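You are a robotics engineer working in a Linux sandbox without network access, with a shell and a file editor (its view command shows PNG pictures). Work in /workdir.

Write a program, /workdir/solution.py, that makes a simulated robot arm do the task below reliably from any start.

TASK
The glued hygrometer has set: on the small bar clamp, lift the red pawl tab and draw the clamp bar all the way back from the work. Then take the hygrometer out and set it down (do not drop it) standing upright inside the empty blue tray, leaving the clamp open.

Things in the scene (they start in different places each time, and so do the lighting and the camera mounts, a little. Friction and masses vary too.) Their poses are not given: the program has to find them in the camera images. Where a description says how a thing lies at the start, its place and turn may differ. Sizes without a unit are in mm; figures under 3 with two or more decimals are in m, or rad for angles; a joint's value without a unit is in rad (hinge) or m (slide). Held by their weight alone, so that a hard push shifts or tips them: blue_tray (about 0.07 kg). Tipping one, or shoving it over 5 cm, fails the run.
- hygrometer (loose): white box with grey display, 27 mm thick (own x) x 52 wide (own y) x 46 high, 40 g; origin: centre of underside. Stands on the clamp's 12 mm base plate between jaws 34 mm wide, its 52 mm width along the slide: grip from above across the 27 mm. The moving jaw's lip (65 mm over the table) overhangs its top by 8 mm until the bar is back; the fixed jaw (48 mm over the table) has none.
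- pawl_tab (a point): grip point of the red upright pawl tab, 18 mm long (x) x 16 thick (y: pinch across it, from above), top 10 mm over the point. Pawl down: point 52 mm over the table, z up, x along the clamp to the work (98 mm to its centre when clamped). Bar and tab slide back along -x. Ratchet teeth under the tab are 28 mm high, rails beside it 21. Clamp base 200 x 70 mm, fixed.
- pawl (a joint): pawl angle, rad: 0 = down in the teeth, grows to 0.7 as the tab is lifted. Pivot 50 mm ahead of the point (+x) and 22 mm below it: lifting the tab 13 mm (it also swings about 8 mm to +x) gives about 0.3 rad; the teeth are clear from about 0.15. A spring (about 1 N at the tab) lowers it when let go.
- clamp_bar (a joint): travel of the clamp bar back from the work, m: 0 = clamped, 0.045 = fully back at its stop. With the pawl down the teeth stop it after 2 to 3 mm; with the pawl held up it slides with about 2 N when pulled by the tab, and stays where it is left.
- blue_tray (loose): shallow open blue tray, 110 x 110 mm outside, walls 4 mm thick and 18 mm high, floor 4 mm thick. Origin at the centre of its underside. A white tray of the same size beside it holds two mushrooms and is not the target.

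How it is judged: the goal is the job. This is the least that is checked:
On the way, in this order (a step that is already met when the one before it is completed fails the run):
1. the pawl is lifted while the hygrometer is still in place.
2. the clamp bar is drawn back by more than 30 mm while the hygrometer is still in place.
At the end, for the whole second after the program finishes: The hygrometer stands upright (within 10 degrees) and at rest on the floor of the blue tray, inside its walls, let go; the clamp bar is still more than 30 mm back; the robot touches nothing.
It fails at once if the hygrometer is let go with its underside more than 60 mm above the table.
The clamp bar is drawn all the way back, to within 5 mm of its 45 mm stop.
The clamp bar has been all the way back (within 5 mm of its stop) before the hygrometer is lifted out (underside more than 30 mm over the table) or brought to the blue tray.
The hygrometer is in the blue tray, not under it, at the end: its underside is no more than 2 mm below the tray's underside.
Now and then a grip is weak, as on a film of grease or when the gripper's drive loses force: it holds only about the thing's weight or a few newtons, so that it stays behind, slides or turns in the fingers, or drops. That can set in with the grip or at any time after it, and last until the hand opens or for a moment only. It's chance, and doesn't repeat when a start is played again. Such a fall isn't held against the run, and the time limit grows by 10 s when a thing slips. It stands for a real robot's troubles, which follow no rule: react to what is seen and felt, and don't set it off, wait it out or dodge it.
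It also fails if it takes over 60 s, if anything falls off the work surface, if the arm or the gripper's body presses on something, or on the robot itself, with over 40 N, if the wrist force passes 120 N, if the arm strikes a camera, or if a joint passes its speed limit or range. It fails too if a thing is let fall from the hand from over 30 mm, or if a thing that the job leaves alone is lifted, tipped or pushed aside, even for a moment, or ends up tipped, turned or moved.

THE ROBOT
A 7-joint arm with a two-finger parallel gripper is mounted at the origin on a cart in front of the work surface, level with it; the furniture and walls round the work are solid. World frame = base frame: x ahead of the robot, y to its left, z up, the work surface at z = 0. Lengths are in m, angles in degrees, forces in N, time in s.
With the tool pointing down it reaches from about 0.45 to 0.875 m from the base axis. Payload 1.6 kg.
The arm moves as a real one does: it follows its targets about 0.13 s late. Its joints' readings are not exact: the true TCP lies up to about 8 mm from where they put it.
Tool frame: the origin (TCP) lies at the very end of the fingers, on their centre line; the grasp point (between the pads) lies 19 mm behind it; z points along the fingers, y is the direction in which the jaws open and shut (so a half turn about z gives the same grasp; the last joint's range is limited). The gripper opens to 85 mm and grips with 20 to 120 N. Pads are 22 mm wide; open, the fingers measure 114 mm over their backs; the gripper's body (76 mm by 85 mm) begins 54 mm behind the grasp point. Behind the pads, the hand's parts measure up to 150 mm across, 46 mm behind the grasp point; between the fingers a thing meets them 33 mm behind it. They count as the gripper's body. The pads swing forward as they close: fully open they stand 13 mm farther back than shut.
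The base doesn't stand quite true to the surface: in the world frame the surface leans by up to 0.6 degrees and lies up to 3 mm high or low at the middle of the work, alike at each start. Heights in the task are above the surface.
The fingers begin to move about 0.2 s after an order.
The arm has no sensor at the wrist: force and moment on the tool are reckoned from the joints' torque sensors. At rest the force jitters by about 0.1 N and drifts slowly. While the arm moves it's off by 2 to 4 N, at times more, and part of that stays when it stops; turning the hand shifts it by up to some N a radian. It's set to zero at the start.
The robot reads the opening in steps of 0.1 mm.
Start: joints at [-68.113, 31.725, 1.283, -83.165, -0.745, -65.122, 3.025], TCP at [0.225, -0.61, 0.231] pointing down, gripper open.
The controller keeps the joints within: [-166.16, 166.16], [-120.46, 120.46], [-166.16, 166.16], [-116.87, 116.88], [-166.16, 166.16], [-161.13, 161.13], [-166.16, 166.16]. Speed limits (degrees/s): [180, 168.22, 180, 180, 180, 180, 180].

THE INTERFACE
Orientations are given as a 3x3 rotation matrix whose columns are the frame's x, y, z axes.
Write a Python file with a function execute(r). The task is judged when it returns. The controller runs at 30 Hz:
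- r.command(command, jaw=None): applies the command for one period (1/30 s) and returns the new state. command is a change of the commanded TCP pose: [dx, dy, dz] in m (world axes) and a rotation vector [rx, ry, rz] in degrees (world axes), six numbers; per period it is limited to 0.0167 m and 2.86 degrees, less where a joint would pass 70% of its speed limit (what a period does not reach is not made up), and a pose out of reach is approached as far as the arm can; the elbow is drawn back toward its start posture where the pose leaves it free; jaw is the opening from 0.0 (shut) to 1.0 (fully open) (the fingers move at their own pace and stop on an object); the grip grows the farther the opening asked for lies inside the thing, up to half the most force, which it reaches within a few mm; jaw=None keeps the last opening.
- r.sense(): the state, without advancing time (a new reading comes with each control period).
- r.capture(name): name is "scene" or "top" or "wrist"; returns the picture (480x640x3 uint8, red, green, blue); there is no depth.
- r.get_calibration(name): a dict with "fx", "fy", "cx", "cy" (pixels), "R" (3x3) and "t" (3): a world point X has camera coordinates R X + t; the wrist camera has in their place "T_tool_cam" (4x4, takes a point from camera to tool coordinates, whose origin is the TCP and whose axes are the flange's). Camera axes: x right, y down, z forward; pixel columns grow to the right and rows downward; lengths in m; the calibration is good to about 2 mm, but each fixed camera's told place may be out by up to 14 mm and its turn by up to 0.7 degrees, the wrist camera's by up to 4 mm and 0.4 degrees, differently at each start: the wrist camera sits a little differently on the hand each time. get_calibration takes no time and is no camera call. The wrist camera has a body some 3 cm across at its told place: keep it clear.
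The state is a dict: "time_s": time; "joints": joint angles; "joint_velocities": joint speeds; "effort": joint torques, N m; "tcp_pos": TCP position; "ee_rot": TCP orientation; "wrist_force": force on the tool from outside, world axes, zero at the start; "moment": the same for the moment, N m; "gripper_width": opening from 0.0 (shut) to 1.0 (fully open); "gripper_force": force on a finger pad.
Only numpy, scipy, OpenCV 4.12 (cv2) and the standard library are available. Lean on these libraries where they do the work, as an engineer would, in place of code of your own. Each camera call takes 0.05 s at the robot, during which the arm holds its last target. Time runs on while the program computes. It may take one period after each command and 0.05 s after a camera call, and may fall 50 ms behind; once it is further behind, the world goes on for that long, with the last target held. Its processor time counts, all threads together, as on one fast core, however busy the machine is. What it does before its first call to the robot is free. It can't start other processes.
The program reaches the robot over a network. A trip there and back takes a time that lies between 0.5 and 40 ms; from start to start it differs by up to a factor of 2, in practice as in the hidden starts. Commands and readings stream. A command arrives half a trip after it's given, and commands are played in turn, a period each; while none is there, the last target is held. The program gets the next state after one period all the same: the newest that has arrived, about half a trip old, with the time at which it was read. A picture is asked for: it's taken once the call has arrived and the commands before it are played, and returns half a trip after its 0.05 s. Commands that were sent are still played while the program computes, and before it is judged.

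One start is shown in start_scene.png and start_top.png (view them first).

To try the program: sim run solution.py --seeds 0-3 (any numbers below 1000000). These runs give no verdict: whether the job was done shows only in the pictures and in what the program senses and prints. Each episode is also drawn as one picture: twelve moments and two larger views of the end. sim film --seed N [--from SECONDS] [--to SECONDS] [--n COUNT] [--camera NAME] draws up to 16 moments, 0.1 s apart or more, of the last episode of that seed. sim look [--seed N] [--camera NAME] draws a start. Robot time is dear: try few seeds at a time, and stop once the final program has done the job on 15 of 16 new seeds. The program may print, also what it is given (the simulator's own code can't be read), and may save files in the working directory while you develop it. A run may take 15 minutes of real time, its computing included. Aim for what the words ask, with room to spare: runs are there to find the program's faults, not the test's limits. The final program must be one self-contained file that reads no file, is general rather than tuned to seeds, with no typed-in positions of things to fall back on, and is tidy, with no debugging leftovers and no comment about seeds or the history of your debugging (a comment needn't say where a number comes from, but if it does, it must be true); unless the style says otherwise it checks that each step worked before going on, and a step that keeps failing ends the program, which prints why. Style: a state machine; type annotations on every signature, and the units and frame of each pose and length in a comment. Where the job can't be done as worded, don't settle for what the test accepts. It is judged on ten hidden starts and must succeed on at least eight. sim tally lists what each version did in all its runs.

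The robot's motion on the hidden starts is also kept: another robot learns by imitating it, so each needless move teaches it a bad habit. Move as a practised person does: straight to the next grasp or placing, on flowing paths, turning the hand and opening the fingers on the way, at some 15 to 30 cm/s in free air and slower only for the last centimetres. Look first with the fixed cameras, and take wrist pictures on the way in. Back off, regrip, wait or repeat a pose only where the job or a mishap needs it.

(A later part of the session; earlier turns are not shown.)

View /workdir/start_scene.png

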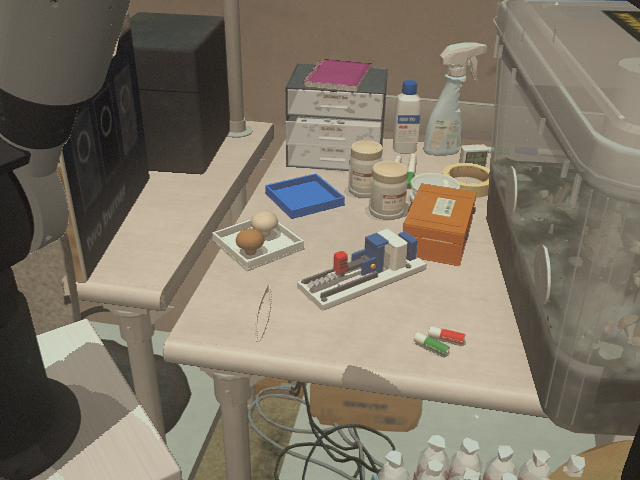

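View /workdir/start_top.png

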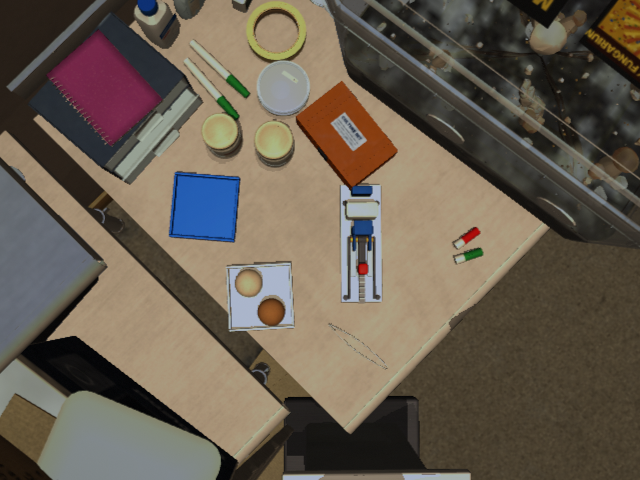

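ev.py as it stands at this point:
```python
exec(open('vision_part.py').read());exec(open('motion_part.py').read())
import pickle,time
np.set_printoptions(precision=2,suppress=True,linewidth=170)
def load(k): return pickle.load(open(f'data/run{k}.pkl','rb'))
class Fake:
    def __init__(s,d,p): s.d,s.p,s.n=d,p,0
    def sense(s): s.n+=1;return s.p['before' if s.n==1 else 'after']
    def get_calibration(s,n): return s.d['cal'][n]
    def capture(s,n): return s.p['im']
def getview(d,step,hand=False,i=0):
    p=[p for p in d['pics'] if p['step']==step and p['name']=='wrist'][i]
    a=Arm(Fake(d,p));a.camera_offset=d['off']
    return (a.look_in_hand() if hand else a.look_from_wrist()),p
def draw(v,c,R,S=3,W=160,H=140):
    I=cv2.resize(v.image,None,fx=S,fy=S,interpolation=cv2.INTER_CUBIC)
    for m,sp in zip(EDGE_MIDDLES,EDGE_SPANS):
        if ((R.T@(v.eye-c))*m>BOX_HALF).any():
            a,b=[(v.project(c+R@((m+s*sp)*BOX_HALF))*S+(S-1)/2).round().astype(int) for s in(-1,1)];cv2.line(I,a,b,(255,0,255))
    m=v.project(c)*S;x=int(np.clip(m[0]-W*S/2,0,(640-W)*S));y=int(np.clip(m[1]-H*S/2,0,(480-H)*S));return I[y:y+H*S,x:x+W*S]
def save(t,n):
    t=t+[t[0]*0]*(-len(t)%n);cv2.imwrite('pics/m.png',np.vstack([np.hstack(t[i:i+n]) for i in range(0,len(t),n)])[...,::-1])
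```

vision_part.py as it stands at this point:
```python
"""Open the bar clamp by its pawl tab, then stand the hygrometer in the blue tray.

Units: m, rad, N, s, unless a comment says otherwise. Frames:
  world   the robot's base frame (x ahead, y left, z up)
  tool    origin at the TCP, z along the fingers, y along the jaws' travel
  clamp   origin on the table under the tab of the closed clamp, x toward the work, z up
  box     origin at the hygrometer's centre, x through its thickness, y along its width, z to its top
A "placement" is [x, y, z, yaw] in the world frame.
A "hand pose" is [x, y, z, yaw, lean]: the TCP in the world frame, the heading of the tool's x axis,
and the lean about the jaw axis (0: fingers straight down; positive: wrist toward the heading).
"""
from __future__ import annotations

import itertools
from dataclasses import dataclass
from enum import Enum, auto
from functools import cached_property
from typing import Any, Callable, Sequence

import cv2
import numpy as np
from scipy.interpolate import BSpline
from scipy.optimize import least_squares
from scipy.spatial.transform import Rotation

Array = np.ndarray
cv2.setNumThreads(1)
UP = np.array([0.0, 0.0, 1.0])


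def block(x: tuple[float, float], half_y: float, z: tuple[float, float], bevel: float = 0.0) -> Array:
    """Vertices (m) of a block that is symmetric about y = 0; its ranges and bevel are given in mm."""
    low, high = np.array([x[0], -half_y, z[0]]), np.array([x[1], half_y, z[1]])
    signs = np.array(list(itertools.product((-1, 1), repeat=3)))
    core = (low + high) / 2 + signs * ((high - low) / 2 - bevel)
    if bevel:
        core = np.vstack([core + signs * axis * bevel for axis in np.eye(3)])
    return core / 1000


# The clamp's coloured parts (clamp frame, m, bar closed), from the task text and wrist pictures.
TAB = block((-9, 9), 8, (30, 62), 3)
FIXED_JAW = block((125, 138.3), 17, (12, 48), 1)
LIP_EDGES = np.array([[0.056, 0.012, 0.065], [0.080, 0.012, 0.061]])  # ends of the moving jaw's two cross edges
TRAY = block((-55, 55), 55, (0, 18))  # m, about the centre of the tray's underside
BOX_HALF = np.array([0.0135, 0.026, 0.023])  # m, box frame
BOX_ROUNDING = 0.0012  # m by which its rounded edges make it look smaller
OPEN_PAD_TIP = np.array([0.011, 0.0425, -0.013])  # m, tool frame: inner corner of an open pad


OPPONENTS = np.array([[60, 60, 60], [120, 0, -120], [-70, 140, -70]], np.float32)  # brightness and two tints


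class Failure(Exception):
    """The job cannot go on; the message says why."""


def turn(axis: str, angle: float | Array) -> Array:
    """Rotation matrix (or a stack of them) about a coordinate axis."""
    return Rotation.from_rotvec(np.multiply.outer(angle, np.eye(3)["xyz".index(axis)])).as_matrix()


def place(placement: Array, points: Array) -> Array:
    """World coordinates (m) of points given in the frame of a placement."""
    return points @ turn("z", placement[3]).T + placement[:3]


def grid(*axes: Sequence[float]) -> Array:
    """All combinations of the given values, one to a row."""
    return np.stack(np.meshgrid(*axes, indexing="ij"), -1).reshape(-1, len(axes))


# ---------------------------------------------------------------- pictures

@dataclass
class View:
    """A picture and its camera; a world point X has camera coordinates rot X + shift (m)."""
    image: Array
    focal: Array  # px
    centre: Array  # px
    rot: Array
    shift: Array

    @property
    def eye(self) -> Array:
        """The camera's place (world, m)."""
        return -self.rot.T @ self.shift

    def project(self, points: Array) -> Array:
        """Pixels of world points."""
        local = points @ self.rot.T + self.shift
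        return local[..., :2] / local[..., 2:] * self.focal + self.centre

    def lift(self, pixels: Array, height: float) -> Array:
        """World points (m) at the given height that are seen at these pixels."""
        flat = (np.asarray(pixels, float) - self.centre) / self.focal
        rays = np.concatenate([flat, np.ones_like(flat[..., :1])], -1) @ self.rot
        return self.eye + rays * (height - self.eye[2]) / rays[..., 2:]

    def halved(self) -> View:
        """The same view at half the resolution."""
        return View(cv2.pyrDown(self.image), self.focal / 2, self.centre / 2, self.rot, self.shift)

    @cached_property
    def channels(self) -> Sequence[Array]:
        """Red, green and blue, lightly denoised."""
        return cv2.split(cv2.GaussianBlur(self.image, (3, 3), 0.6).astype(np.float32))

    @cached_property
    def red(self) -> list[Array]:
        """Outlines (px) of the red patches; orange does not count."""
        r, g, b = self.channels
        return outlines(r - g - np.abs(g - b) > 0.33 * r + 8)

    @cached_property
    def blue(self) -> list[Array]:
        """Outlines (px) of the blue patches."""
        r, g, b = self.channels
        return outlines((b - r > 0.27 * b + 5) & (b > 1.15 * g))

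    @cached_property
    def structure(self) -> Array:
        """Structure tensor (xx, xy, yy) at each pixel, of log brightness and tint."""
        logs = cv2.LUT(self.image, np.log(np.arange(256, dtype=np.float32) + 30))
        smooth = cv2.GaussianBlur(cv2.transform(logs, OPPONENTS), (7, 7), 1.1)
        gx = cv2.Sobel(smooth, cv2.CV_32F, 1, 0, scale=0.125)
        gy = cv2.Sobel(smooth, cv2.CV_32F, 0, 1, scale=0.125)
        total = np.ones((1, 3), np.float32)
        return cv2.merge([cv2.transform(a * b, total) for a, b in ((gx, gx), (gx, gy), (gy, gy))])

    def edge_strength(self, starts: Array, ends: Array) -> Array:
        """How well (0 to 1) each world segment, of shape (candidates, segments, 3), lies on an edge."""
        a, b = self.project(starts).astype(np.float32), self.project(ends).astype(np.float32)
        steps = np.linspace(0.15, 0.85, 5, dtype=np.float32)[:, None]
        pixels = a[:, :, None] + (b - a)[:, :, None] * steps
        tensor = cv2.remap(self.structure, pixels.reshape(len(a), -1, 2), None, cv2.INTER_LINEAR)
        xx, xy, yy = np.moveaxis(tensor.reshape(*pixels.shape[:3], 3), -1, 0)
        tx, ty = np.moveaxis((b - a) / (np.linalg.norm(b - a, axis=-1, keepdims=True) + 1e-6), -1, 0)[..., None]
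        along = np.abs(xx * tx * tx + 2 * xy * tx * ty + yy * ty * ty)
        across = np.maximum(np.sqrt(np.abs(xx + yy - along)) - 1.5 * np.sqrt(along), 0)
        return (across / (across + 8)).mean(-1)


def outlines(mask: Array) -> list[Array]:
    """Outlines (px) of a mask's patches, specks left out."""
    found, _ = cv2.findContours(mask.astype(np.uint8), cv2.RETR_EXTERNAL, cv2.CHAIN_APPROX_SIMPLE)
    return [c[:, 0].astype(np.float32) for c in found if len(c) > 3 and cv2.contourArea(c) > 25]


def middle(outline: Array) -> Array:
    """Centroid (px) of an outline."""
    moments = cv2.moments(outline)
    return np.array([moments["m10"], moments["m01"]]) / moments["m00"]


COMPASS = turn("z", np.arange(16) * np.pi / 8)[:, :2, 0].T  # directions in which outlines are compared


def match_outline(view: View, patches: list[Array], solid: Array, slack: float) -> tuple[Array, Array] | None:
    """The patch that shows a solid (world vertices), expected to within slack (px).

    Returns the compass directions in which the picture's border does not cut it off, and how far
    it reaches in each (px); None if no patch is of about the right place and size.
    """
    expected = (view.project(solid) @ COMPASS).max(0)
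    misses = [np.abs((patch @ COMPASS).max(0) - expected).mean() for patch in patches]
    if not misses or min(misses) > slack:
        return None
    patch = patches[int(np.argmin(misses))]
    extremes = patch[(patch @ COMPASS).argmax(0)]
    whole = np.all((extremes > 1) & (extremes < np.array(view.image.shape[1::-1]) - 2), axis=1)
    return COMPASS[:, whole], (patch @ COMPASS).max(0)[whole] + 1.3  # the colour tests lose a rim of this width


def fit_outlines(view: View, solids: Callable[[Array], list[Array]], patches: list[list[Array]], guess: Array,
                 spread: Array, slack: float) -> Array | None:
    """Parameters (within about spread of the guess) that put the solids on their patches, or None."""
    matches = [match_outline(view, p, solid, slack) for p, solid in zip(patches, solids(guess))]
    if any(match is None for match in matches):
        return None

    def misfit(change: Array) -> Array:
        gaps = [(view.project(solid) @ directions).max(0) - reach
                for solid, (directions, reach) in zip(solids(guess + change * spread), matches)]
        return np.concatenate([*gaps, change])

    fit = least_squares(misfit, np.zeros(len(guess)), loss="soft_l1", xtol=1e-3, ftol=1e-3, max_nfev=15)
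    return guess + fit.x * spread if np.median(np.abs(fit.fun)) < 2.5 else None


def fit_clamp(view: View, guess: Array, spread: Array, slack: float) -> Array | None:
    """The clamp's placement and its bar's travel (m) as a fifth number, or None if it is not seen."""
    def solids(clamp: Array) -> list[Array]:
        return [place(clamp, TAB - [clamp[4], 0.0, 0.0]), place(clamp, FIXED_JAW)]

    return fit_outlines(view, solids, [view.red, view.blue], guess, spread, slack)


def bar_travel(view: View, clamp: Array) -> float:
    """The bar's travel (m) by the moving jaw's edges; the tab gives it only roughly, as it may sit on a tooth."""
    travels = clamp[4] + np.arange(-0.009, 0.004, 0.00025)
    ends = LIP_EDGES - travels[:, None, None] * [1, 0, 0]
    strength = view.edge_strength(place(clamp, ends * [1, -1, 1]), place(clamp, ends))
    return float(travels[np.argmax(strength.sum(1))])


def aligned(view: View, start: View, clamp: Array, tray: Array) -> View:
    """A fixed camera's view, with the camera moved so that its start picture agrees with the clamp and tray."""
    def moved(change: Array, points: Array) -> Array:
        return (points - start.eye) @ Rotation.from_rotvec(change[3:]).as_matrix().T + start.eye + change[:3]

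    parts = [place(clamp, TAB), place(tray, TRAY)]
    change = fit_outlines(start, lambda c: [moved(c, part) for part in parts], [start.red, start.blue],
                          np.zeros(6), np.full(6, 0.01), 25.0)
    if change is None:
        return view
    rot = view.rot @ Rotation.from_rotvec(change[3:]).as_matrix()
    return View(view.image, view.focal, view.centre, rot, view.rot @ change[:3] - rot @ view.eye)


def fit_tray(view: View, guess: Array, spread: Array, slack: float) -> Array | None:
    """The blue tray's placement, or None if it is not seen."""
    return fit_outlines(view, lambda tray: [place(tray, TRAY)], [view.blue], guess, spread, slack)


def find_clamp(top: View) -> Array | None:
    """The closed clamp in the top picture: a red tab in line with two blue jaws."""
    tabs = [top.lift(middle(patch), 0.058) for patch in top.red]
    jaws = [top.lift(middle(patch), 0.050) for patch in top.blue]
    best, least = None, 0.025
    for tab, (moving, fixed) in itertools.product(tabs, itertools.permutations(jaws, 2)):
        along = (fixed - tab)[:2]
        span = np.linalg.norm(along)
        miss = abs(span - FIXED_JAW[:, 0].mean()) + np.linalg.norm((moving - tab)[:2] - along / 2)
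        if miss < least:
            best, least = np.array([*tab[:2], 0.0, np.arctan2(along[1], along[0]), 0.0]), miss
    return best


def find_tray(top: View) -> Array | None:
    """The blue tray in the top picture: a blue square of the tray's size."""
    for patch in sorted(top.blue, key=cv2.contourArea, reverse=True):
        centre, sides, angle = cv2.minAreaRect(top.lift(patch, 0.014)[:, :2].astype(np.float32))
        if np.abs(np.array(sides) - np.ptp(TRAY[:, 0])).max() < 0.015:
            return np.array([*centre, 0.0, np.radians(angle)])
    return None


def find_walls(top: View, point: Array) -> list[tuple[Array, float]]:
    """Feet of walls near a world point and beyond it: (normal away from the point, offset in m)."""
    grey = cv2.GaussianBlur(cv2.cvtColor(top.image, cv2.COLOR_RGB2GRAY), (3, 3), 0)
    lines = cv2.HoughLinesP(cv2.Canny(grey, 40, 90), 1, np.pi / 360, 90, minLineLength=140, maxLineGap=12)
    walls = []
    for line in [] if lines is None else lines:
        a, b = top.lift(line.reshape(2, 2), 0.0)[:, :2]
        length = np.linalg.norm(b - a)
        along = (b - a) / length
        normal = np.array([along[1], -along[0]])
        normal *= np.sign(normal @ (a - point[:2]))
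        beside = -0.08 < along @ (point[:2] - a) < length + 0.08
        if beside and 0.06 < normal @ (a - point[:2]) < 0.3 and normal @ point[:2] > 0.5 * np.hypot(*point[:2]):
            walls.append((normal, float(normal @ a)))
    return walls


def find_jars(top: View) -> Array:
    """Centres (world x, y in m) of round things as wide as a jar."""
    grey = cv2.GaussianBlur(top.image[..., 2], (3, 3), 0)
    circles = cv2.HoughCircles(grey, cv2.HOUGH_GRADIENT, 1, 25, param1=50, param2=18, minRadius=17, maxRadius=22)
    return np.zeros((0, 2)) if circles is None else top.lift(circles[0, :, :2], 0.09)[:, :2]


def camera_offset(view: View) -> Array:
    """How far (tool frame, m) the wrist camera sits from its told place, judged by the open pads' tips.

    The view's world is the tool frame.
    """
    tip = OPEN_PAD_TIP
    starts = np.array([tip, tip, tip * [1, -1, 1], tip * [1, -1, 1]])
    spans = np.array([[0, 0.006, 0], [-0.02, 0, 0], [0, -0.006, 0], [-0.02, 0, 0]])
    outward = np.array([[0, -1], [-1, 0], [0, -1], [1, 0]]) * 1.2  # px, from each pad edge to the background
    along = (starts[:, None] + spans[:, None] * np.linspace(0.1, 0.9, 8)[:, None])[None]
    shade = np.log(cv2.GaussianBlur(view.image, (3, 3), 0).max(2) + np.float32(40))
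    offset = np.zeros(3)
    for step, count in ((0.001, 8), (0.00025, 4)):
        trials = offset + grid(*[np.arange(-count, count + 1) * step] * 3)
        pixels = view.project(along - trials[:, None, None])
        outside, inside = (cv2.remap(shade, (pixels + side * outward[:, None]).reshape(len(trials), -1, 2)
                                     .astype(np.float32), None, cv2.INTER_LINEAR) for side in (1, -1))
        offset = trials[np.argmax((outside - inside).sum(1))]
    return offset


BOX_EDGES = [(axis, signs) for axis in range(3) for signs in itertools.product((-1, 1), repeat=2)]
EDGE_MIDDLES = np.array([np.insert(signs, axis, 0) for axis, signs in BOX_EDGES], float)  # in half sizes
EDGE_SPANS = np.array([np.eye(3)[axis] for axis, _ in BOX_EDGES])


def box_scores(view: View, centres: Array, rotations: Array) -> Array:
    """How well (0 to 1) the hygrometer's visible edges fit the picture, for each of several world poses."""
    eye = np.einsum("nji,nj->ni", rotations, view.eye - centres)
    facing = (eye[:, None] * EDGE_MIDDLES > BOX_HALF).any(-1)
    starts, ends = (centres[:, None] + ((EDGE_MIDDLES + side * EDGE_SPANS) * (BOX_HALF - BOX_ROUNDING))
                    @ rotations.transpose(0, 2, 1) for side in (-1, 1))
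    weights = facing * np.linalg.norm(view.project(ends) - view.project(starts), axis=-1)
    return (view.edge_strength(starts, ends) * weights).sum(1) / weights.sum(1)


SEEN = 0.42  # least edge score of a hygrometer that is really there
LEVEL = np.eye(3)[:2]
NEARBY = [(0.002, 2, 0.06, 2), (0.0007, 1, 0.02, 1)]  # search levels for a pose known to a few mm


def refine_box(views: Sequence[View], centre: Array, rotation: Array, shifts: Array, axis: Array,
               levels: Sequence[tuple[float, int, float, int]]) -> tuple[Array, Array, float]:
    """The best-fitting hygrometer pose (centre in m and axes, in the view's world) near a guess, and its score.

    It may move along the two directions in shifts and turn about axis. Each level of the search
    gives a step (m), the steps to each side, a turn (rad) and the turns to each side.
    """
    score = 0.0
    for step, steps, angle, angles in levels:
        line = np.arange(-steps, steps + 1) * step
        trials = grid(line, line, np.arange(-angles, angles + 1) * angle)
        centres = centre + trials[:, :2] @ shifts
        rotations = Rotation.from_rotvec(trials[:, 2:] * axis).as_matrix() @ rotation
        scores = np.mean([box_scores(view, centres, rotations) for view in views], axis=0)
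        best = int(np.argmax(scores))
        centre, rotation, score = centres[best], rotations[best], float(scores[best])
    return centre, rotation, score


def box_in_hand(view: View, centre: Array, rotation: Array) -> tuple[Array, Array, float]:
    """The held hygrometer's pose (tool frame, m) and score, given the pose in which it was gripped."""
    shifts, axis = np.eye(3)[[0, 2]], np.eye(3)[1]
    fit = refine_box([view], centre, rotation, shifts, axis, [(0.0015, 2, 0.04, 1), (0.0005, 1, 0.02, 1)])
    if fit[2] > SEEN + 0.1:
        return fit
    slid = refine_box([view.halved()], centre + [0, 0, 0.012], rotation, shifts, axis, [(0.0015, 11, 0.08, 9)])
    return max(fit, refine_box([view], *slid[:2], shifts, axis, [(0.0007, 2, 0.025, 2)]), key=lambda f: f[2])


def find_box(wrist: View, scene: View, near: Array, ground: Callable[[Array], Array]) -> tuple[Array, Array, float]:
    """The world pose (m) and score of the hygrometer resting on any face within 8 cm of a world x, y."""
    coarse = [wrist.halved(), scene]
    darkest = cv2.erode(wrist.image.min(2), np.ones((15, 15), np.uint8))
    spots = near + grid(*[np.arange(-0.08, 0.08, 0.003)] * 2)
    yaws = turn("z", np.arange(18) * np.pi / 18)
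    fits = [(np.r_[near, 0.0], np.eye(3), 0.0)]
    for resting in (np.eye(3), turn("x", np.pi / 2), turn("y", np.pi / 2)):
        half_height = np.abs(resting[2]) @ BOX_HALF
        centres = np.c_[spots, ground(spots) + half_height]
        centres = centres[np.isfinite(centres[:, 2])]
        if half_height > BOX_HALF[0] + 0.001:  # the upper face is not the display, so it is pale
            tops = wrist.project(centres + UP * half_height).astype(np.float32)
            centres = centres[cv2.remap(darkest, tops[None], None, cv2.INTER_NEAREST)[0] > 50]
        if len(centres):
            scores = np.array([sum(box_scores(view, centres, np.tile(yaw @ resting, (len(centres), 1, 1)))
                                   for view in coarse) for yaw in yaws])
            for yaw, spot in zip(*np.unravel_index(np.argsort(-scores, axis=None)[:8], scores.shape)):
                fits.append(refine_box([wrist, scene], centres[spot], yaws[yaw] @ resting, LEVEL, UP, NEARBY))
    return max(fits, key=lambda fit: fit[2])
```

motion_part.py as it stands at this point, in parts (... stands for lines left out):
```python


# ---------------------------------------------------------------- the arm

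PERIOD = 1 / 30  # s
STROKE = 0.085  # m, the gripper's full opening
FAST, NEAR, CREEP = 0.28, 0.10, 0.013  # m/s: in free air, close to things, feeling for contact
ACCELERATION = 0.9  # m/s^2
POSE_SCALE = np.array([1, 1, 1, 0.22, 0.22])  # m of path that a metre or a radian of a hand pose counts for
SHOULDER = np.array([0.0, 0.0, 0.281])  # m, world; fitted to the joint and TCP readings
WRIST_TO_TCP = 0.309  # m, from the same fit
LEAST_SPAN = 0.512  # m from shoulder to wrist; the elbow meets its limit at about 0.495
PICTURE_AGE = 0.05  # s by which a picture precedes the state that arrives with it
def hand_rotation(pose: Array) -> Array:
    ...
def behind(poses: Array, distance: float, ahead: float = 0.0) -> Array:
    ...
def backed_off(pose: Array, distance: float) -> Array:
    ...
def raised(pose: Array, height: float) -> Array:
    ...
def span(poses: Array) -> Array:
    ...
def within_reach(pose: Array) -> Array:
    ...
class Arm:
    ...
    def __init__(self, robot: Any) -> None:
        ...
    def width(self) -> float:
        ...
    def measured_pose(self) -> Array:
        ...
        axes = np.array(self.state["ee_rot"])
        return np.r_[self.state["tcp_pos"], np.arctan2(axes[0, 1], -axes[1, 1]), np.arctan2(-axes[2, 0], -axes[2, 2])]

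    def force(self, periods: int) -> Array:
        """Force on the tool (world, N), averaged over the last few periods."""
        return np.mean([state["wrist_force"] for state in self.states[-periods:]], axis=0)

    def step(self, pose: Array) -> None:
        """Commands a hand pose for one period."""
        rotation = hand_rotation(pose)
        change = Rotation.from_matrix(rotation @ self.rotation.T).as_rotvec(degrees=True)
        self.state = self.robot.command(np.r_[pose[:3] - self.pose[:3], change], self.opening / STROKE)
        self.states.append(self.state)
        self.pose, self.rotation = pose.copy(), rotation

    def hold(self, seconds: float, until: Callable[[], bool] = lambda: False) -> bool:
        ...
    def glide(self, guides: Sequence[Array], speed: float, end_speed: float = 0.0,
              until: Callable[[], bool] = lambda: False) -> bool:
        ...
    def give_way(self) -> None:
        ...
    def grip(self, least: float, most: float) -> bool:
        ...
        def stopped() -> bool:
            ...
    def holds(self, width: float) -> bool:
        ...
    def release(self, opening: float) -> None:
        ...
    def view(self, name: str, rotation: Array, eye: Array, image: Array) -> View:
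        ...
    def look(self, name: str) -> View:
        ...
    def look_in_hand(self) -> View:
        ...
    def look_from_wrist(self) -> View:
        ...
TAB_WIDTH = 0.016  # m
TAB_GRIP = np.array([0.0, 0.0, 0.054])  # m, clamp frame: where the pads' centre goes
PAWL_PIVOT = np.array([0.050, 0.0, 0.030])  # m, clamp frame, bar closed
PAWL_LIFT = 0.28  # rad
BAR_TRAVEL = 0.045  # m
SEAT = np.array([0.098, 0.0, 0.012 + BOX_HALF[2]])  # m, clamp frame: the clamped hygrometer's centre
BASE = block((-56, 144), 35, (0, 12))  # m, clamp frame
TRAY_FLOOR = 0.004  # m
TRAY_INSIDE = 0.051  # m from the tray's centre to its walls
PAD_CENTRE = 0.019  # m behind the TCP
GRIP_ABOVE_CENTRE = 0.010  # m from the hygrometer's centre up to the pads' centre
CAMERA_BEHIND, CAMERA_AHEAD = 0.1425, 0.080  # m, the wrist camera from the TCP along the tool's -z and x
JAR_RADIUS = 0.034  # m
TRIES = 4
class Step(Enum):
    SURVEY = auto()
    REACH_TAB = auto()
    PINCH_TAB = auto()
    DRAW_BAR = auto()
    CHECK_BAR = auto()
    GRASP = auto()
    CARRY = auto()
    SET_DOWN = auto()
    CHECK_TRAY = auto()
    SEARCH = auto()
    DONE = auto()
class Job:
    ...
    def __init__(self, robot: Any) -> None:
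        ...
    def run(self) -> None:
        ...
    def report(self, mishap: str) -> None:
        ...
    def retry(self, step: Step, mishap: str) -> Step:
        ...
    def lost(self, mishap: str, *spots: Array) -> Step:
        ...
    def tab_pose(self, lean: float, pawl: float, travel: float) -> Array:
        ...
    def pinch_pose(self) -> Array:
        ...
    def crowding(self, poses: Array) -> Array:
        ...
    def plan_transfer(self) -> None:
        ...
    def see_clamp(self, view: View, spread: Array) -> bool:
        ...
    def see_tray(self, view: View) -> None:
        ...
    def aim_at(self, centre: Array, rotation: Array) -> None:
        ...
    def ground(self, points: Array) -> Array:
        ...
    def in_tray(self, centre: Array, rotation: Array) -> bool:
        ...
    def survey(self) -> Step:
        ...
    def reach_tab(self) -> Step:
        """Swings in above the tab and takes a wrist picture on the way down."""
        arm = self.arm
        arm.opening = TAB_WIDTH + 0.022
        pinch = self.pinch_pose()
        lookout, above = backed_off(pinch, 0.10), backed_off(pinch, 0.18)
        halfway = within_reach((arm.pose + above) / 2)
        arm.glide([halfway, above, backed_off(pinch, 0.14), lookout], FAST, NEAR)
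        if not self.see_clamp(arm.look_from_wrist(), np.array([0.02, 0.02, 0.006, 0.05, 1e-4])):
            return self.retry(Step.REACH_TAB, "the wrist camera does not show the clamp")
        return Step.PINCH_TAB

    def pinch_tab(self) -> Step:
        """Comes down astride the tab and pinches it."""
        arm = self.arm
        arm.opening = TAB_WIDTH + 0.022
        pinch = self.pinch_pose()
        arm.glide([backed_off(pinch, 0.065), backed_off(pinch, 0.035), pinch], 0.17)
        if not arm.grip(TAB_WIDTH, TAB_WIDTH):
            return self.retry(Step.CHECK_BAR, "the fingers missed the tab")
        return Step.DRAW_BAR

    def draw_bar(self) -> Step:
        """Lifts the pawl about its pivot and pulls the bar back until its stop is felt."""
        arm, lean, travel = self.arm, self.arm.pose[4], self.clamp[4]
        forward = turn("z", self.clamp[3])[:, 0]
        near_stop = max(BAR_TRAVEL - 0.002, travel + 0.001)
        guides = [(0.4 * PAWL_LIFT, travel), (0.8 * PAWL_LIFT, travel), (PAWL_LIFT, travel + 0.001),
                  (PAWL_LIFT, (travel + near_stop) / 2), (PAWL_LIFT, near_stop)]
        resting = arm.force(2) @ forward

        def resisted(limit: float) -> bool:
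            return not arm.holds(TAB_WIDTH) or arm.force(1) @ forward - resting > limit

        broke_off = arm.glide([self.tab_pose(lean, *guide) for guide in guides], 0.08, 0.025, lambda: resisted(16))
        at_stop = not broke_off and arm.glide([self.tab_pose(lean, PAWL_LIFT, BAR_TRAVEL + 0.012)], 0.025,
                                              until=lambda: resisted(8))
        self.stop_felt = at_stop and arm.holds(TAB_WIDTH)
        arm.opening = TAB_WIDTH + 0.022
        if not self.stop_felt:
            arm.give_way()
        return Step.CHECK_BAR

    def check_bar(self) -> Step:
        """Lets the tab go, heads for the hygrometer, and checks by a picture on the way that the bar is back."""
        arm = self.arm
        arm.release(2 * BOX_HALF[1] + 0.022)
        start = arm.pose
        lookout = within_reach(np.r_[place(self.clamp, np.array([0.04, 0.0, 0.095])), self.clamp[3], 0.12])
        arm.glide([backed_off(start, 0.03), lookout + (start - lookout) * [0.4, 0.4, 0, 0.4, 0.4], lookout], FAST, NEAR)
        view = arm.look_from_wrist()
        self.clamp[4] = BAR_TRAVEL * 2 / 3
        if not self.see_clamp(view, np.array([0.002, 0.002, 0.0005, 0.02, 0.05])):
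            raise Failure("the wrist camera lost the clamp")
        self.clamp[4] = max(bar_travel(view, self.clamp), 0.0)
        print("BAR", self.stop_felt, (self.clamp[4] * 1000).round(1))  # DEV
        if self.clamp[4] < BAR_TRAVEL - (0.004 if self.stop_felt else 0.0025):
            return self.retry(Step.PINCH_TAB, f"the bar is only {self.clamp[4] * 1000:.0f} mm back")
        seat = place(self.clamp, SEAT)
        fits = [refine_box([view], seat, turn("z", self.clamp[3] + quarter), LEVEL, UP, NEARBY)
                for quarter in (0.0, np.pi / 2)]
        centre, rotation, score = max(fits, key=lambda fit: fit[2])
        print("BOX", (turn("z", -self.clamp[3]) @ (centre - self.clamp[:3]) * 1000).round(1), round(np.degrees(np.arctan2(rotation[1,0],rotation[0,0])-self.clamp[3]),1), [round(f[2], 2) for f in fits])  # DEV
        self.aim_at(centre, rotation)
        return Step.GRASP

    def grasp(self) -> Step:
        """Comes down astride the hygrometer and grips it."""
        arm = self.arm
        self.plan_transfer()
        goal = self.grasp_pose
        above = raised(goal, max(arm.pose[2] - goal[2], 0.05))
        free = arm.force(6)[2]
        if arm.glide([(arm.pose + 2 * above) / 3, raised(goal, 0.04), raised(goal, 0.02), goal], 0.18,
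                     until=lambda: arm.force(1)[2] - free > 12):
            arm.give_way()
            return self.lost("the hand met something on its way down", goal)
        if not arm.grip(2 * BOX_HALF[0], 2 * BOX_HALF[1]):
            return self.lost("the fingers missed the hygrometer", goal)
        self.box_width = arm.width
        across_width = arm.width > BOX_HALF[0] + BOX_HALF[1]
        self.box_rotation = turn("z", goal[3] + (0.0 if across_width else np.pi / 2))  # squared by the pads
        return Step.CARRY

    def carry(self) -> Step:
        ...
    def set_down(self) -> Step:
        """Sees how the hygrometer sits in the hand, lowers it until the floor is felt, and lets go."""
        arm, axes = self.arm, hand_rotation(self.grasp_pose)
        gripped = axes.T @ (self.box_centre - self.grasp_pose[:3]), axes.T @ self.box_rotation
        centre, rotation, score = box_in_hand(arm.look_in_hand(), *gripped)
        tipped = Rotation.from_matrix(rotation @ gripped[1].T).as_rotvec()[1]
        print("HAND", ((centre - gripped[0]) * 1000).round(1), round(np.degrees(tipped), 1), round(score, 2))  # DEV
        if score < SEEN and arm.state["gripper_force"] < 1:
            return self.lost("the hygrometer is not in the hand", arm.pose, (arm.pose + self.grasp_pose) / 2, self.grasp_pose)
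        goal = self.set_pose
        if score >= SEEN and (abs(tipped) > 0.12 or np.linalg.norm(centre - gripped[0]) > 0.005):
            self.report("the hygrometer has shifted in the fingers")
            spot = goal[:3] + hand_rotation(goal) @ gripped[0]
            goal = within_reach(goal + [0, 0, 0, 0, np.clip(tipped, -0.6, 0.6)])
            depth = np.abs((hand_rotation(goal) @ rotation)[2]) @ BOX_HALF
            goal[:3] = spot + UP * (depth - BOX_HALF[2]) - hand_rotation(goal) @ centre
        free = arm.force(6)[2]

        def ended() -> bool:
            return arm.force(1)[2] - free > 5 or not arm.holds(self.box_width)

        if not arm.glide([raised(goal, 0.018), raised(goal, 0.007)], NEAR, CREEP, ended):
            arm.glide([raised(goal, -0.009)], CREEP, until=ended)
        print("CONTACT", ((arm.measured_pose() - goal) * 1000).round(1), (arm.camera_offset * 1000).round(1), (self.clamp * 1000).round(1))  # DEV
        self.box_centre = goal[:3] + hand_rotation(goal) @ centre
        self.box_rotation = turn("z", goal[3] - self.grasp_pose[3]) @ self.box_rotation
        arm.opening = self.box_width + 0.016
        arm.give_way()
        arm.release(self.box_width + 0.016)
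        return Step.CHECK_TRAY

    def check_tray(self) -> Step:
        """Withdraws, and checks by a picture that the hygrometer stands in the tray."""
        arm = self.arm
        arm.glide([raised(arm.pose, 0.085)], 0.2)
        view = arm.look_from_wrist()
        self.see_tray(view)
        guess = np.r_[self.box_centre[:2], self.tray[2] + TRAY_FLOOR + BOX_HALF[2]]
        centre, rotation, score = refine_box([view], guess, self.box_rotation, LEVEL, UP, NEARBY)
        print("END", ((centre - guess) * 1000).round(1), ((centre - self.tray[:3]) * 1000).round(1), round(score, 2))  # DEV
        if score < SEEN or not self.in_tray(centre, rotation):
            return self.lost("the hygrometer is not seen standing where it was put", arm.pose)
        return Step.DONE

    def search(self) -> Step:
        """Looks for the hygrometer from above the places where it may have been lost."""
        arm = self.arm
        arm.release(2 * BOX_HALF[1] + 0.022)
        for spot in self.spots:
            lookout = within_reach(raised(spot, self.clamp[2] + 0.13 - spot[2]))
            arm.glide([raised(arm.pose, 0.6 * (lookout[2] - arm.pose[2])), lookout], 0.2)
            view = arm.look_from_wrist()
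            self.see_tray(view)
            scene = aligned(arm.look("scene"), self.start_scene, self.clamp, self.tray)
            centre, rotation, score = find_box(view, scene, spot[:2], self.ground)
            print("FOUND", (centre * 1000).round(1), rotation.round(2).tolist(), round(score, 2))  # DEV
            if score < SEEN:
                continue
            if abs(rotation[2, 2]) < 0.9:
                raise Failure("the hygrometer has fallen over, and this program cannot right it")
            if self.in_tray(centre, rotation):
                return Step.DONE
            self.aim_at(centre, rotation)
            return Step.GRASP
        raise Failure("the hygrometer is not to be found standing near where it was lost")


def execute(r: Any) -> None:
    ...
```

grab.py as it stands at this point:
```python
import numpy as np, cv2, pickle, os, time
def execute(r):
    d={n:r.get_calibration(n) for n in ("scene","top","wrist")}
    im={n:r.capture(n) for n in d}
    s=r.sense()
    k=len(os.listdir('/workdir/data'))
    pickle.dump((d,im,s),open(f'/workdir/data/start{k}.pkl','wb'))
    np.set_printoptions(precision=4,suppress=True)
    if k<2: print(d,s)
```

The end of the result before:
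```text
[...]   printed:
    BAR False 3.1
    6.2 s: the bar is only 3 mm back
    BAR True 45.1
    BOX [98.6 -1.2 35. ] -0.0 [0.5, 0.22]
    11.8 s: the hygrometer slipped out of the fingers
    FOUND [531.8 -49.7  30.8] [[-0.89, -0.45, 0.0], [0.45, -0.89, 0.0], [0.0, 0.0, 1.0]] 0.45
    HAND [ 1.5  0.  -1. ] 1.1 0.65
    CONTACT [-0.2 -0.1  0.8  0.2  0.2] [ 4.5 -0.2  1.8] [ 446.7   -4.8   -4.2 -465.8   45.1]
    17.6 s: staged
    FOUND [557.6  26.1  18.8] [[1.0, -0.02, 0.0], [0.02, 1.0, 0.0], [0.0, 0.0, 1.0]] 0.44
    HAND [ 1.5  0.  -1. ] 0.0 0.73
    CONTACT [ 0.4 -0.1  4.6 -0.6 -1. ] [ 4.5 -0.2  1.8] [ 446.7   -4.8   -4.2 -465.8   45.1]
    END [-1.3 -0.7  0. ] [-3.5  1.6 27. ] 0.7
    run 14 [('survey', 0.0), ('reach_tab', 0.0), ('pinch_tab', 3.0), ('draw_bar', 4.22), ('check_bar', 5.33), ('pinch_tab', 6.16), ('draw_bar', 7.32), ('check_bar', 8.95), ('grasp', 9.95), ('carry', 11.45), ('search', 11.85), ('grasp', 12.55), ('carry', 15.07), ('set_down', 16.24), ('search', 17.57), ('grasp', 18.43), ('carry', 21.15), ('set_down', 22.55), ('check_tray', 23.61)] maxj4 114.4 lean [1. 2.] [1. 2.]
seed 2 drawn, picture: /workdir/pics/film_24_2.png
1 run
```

```bash
cd /workdir; cat > t9.py <<'E'
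exec(open('ev.py').read())
import sys
def fx(d,name,step,i=0):
    p=[p for p in d['pics'] if p['step']==step and p['name']==name][i];return Arm(Fake(d,p)).look(name)
t=[]
for k,i in eval(sys.argv[1]):
    d=load(k);j=Job.__new__(Job);j.__dict__.update(d['job']);v,p=getview(d,'search',i=i)
    s0=fx(d,'scene','survey');s=aligned(fx(d,'scene','search',i),s0,p['clamp']*[1,1,1,1,0],p['tray'])
    ce,R,sc=find_box(v,s,p['before']['tcp_pos'][:2],j.ground)
    print(ce*1e3,sc,[box_scores(x,ce[None],R[None]) for x in(v,s)],s.eye-s0.eye)
    t+=[draw(v,ce,R),draw(s,ce,R)]
    # best wrong answers: searches that leave the true place out
    g=lambda P:np.where(np.linalg.norm(P-ce[:2],axis=1)<.035,np.nan,j.ground(P))
    print('  wrong',[(round(x[2],2),round(abs(x[1][2,2]))) for x in(find_box(v,s,p['before']['tcp_pos'][:2]+o,g) for o in([0,0],[0,.08]))])
save(t,4)
E
python3 t9.py "[(13,0),(14,0),(14,1)]"
```

View /workdir/pics/m.png

```text
[550.58 -33.33  30.65] 0.35919352998869486 [array([0.4]), array([0.32])] [ 0.    0.01 -0.01]
  wrong [(0.28, 0), (0.3, 0)]
[531.88 -49.63  30.84] 0.45478907268905167 [array([0.49]), array([0.42])] [ 0.02 -0.   -0.01]
  wrong [(0.31, 0), (0.35, 0)]
[557.26  26.24  18.84] 0.4758098014430301 [array([0.55]), array([0.41])] [ 0.02 -0.   -0.01]
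  wrong [(0.3, 0), (0.3, 0)]
```

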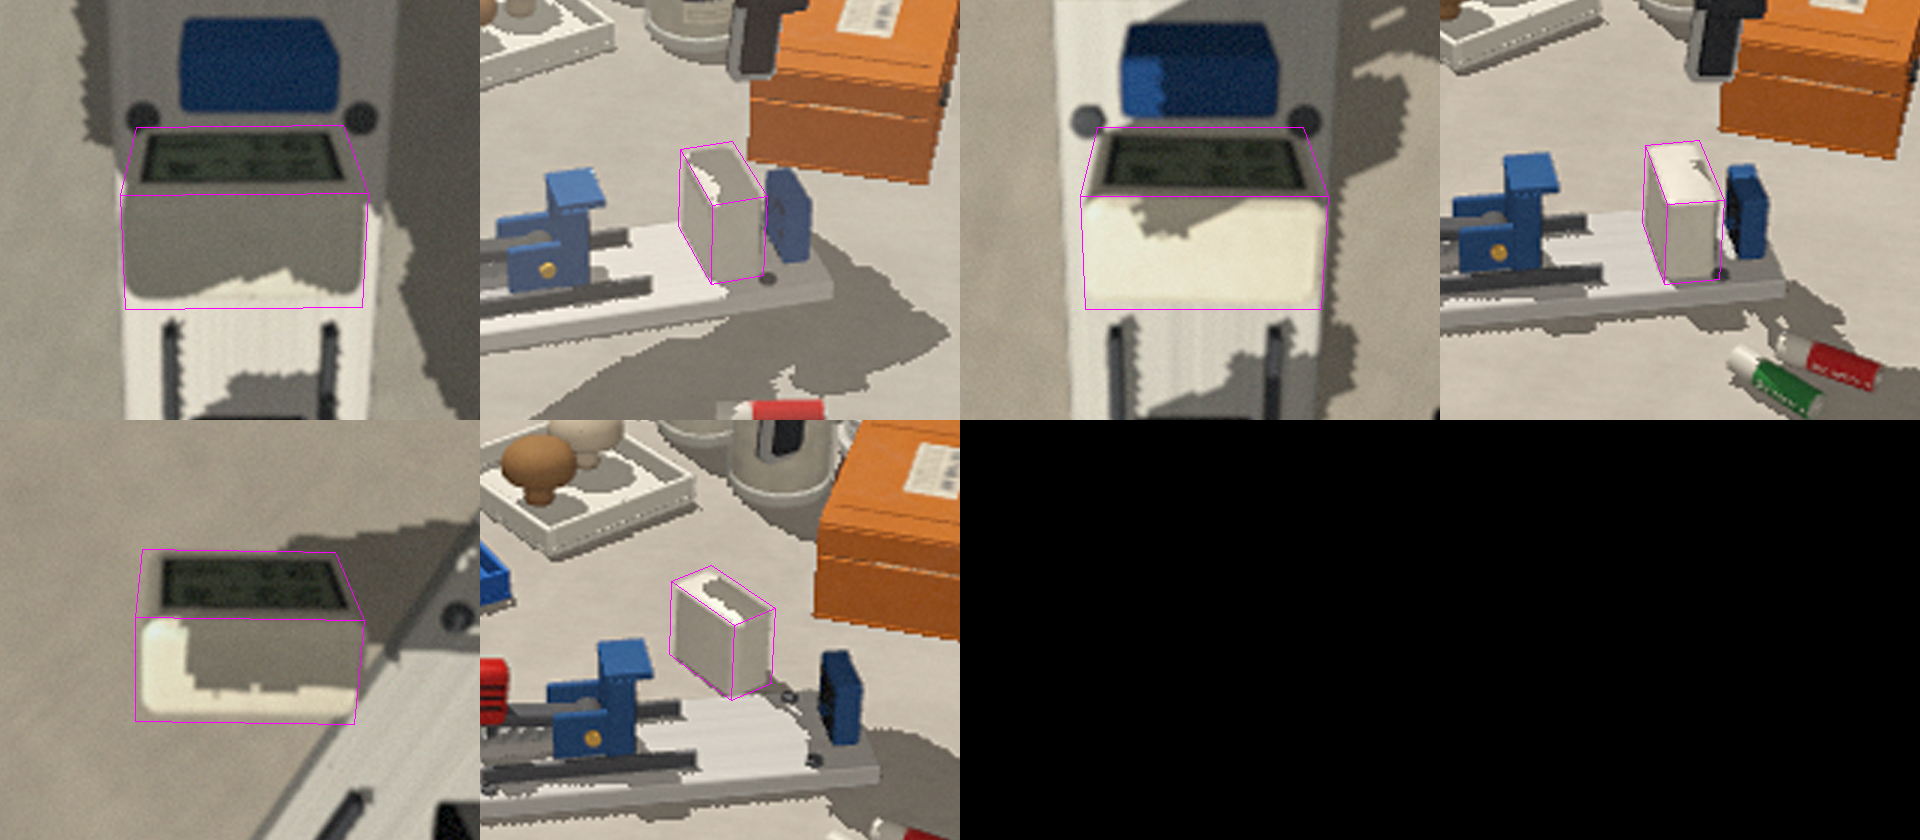

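```bash
cd /workdir; python3 - <<'E'
s=open('vision_part.py').read()
def rep(a,b):
    global s
    assert s.count(a)==1,a
    s=s.replace(a,b)
def between(a,b,new):
    global s
    i=s.index(a);j=s.index(b,i) if b else len(s);s=s[:i]+new+s[j:]
rep("SEEN = 0.42  # least edge score of a hygrometer that is really there\n","SEEN = 0.42  # least edge score of the hygrometer in a close wrist picture, against the tray or the pads\nFOUND = 0.33  # the same for a search, where it may be white on white\n")
rep('''NEARBY))
    return max(fits, key=lambda fit: fit[2])
''','''NEARBY))
    fits = [(centre, axes, score - 0.05 * (1 - abs(axes[2, 2]))) for centre, axes, score in fits]  # upright is likelier
    return max(fits, key=lambda fit: fit[2])
''')
open('vision_part.py','w').write(s)
s=open('motion_part.py').read()
rep('''            if score < SEEN:
                continue''','''            if score < FOUND:
                continue''')
rep('''    def step(self, pose''','''    def pressing(self, limit: float) -> Callable[[], bool]:
        """A test of whether the upward force on the tool has grown by more than limit (N) since now."""
        free = self.force(6)[2]
        return lambda: self.force(1)[2] - free > limit

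    def step(self, pose''')
between("        pinch = self.pinch_pose()\n        lookout","        if not self.see_clamp(arm.look_from_wrist()",'''        over_slide = self.pinch_pose() + np.r_[0.018 * turn("z", self.clamp[3])[:, 0], 0, 0]  # both jaws in view
        descent = [backed_off(over_slide, distance) for distance in (0.18, 0.14, 0.10)]
        arm.glide([within_reach((arm.pose + descent[0]) / 2), *descent], FAST, NEAR)
''')
between("        arm.glide([backed_off(pinch, 0.065)","        if not arm.grip(TAB",'''        if arm.glide([backed_off(pinch, 0.06), backed_off(pinch, 0.03), pinch], DESCENT, until=arm.pressing(12)):
            arm.give_way()
            return self.retry(Step.CHECK_BAR, "the hand met something on its way down to the tab")
''')
rep("FAST, NEAR, CREEP = 0.28, 0.10, 0.013  # m/s: in free air, close to things, feeling for contact","FAST, DESCENT, NEAR, CREEP = 0.28, 0.18, 0.10, 0.013  # m/s: in free air, up or down, close in, feeling for contact")
rep('''            raise Failure("the wrist camera lost the clamp")''','''            return self.retry(Step.CHECK_BAR, "the wrist camera does not show the clamp")''')
between("        free = arm.force(6)[2]\n        if arm.glide([(arm.pose","            arm.give_way()\n            return self.lost(\"the hand met",'''        guides = [(arm.pose + 2 * above) / 3, raised(goal, 0.04), raised(goal, 0.02), goal]
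        if arm.glide(guides, DESCENT, until=arm.pressing(12)):
''')
rep("np.clip(tipped, -0.6, 0.6)","np.clip(tipped, -0.4, 0.4)")
between("        free = arm.force(6)[2]\n\n        def ended",'        print("CONTACT"','''        speed = NEAR if score >= SEEN else 2 * CREEP
        if not arm.glide([raised(goal, 0.018), raised(goal, 0.007)], speed, CREEP, arm.pressing(12)):
            arm.glide([raised(goal, -0.006)], CREEP, until=arm.pressing(5))
''')
rep("raised(arm.pose, 0.085)], 0.2)","raised(arm.pose, 0.085)], DESCENT)");rep("lookout], 0.2)","lookout], DESCENT)")
open('motion_part.py','w').write(s)
E
cat > t10.py <<'E'
exec(open('ev.py').read())
import io,contextlib
D=[pickle.load(open(f'data/start{k}.pkl','rb')) for k in range(8)]
ims=[(d[0],d[1]) for d in D]+[(D[3][0],dict(D[3][1],top=cv2.imread(l.split()[-1])[...,::-1].copy())) for l in open('looks.txt')]
class K:
    def __init__(s,c,im): s.c,s.im=c,im;s.st=dict(D[0][2]);s.st['wrist_force']=np.zeros(3);s.mx=0
    def sense(s): return dict(s.st)
    def get_calibration(s,n): return s.c[n]
    def capture(s,n): return s.im[n]
    def command(s,c,j): s.mx=max(s.mx,np.linalg.norm(c[:3])/.0167,np.linalg.norm(c[3:])/2.86);s.st['gripper_width']=j;return dict(s.st)
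bar_travel=lambda v,c:.045
n=np.array([.8,-.6]);e=np.array([.6,.8]);corner=np.array([.535,-.335])
def tub(P):
    a=-(P[:,:2]-corner)@n;b=-(P[:,:2]-corner)@e;c=P[:,2]-.33
    q=np.c_[a,b,c];return (np.linalg.norm(np.maximum(q,0),axis=1)+np.minimum(q.max(1),0)).min()
for k,(c,im) in enumerate(ims):
    r=K(c,im);j=Job(r);a=j.arm;poses=[];st=a.step
    a.step=lambda p:(poses.append(p.copy()),st(p))
    j.see_clamp=lambda v,s:True;a.grip=lambda *x:True;a.holds=lambda x:True
    refine_box=lambda v,c,R,*x:(c,R,1.)
    with contextlib.redirect_stdout(io.StringIO()):
        j.survey();j.reach_tab();j.pinch_tab();j.draw_bar();j.check_bar();j.grasp();j.carry();a.glide([j.set_pose],.1)
    P=np.array(poses)
    print(k,'span %.3f cam %.3f wrist %.3f body %.3f rate %.2f'%(span(P).min(),tub(behind(P,.1425,.08)),tub(behind(P,.309)),tub(behind(P,.11)),r.mx),np.degrees(j.grasp_pose[3:]).round(),np.degrees(j.set_pose[3]).round(),(j.crowding(np.array([j.grasp_pose,j.set_pose]))*1e3).round())
E
python3 t10.py
```

```text
0 span 0.500 cam 0.072 wrist 0.131 body 0.151 rate 0.56 [-27.   0.] -27.0 [0. 0.]
1 span 0.492 cam 0.086 wrist 0.180 body 0.168 rate 0.56 [16.  0.] 16.0 [0. 0.]
2 span 0.518 cam 0.031 wrist 0.092 body 0.097 rate 0.56 [10.  2.] 10.0 [0. 0.]
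3 span 0.500 cam 0.075 wrist 0.138 body 0.153 rate 0.55 [-23.   2.] -23.0 [0. 0.]
4 span 0.493 cam 0.072 wrist 0.160 body 0.153 rate 0.56 [-8.  2.] -8.0 [0. 0.]
5 span 0.517 cam 0.050 wrist 0.114 body 0.123 rate 0.56 [-13.   0.] -13.0 [0. 0.]
6 span 0.469 cam 0.085 wrist 0.169 body 0.167 rate 0.56 [1. 5.] 1.0 [0. 0.]
7 span 0.490 cam 0.075 wrist 0.175 body 0.156 rate 0.55 [-9.  0.] -9.0 [0. 0.]
8 span 0.486 cam 0.069 wrist 0.163 body 0.149 rate 0.56 [-16.   0.] -16.0 [0. 0.]
9 span 0.504 cam 0.062 wrist 0.156 body 0.143 rate 0.56 [2. 0.] 2.0 [0. 0.]
10 span 0.499 cam 0.062 wrist 0.144 body 0.143 rate 0.57 [-14.   0.] -14.0 [0. 0.]
11 span 0.464 cam 0.098 wrist 0.175 body 0.179 rate 0.55 [23.  0.] 23.0 [0. 0.]
12 span 0.499 cam 0.057 wrist 0.142 body 0.138 rate 0.55 [-13.   0.] -13.0 [0. 0.]
13 span 0.494 cam 0.066 wrist 0.171 body 0.148 rate 0.56 [2. 0.] 2.0 [0. 0.]
14 span 0.493 cam 0.073 wrist 0.153 body 0.155 rate 0.56 [7. 0.] 7.0 [0. 0.]
15 span 0.508 cam 0.061 wrist 0.143 body 0.143 rate 0.56 [9. 5.] 9.0 [0. 0.]
16 span 0.501 cam 0.057 wrist 0.143 body 0.138 rate 0.56 [-7.  0.] -7.0 [0. 0.]
17 span 0.490 cam 0.081 wrist 0.179 body 0.162 rate 0.56 [-7.  2.] -7.0 [0. 0.]
18 span 0.497 cam 0.067 wrist 0.156 body 0.149 rate 0.56 [-1.  2.] -1.0 [0. 0.]
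19 span 0.499 cam 0.071 wrist 0.139 body 0.151 rate 0.55 [-13.   5.] -13.0 [0. 0.]
20 span 0.514 cam 0.038 wrist 0.103 body 0.118 rate 0.56 [-34.   0.] -34.0 [0. 0.]
21 span 0.517 cam 0.030 wrist 0.102 body 0.101 rate 0.56 [-23. -11.] -23.0 [0. 0.]
22 span 0.482 cam 0.092 wrist 0.169 body 0.172 rate 0.55 [25. -2.] 25.0 [0. 0.]
23 span 0.504 cam 0.065 wrist 0.162 body 0.147 rate 0.56 [11.  2.] 11.0 [0. 0.]
24 span 0.506 cam 0.061 wrist 0.140 body 0.143 rate 0.56 [-8.  0.] -8.0 [0. 0.]
25 span 0.506 cam 0.077 wrist 0.162 body 0.157 rate 0.57 [9. 0.] 9.0 [0. 0.]
26 span 0.478 cam 0.077 wrist 0.183 body 0.158 rate 0.56 [-12.   0.] -12.0 [0. 0.]
27 span 0.487 cam 0.070 wrist 0.169 body 0.151 rate 0.56 [-11.   0.] -11.0 [0. 0.]
28 span 0.491 cam 0.080 wrist 0.153 body 0.160 rate 0.56 [23.  0.] 23.0 [0. 0.]
29 span 0.504 cam 0.070 wrist 0.139 body 0.150 rate 0.56 [-8.  0.] -8.0 [0. 0.]
30 span 0.514 cam 0.043 wrist 0.117 body 0.117 rate 0.56 [-2.  0.] -2.0 [0. 0.]
31 span 0.488 cam 0.086 wrist 0.165 body 0.164 rate 0.56 [-20.   0.] -20.0 [0. 0.]
32 span 0.501 cam 0.073 wrist 0.171 body 0.155 rate 0.54 [9. 0.] 18.0 [0. 0.]
33 span 0.491 cam 0.073 wrist 0.188 body 0.155 rate 0.56 [10.  0.] 10.0 [0. 0.]
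34 span 0.472 cam 0.101 wrist 0.199 body 0.182 rate 0.56 [1. 0.] 1.0 [0. 0.]
35 span 0.506 cam 0.078 wrist 0.155 body 0.159 rate 0.57 [33.  0.] 33.0 [0. 0.]
36 span 0.527 cam 0.022 wrist 0.099 body 0.094 rate 0.56 [-27.  -9.] -27.0 [0. 0.]
37 span 0.517 cam 0.039 wrist 0.119 body 0.117 rate 0.56 [24.  0.] 24.0 [0. 0.]
38 span 0.515 cam 0.031 wrist 0.108 body 0.106 rate 0.56 [-28.  -7.] -28.0 [0. 0.]
39 span 0.498 cam 0.058 wrist 0.142 body 0.139 rate 0.56 [-13.   0.] -13.0 [0. 0.]
40 span 0.497 cam 0.086 wrist 0.174 body 0.168 rate 0.56 [19.  0.] 19.0 [0. 0.]
41 span 0.503 cam 0.061 wrist 0.157 body 0.143 rate 0.56 [4. 0.] 4.0 [0. 0.]
42 span 0.508 cam 0.061 wrist 0.158 body 0.142 rate 0.56 [10.  0.] 10.0 [0. 0.]
43 span 0.503 cam 0.078 wrist 0.159 body 0.156 rate 0.55 [-2.  0.] -2.0 [0. 0.]
44 span 0.514 cam 0.038 wrist 0.114 body 0.113 rate 0.56 [-25. -11.] -25.0 [0. 0.]
45 span 0.504 cam 0.075 wrist 0.148 body 0.154 rate 0.55 [22.  0.] 22.0 [0. 0.]
46 span 0.499 cam 0.078 wrist 0.174 body 0.160 rate 0.56 [15.  2.] 15.0 [0. 0.]
47 span 0.490 cam 0.058 wrist 0.118 body 0.142 rate 0.55 [-17.   0.] -17.0 [0. 0.]
```

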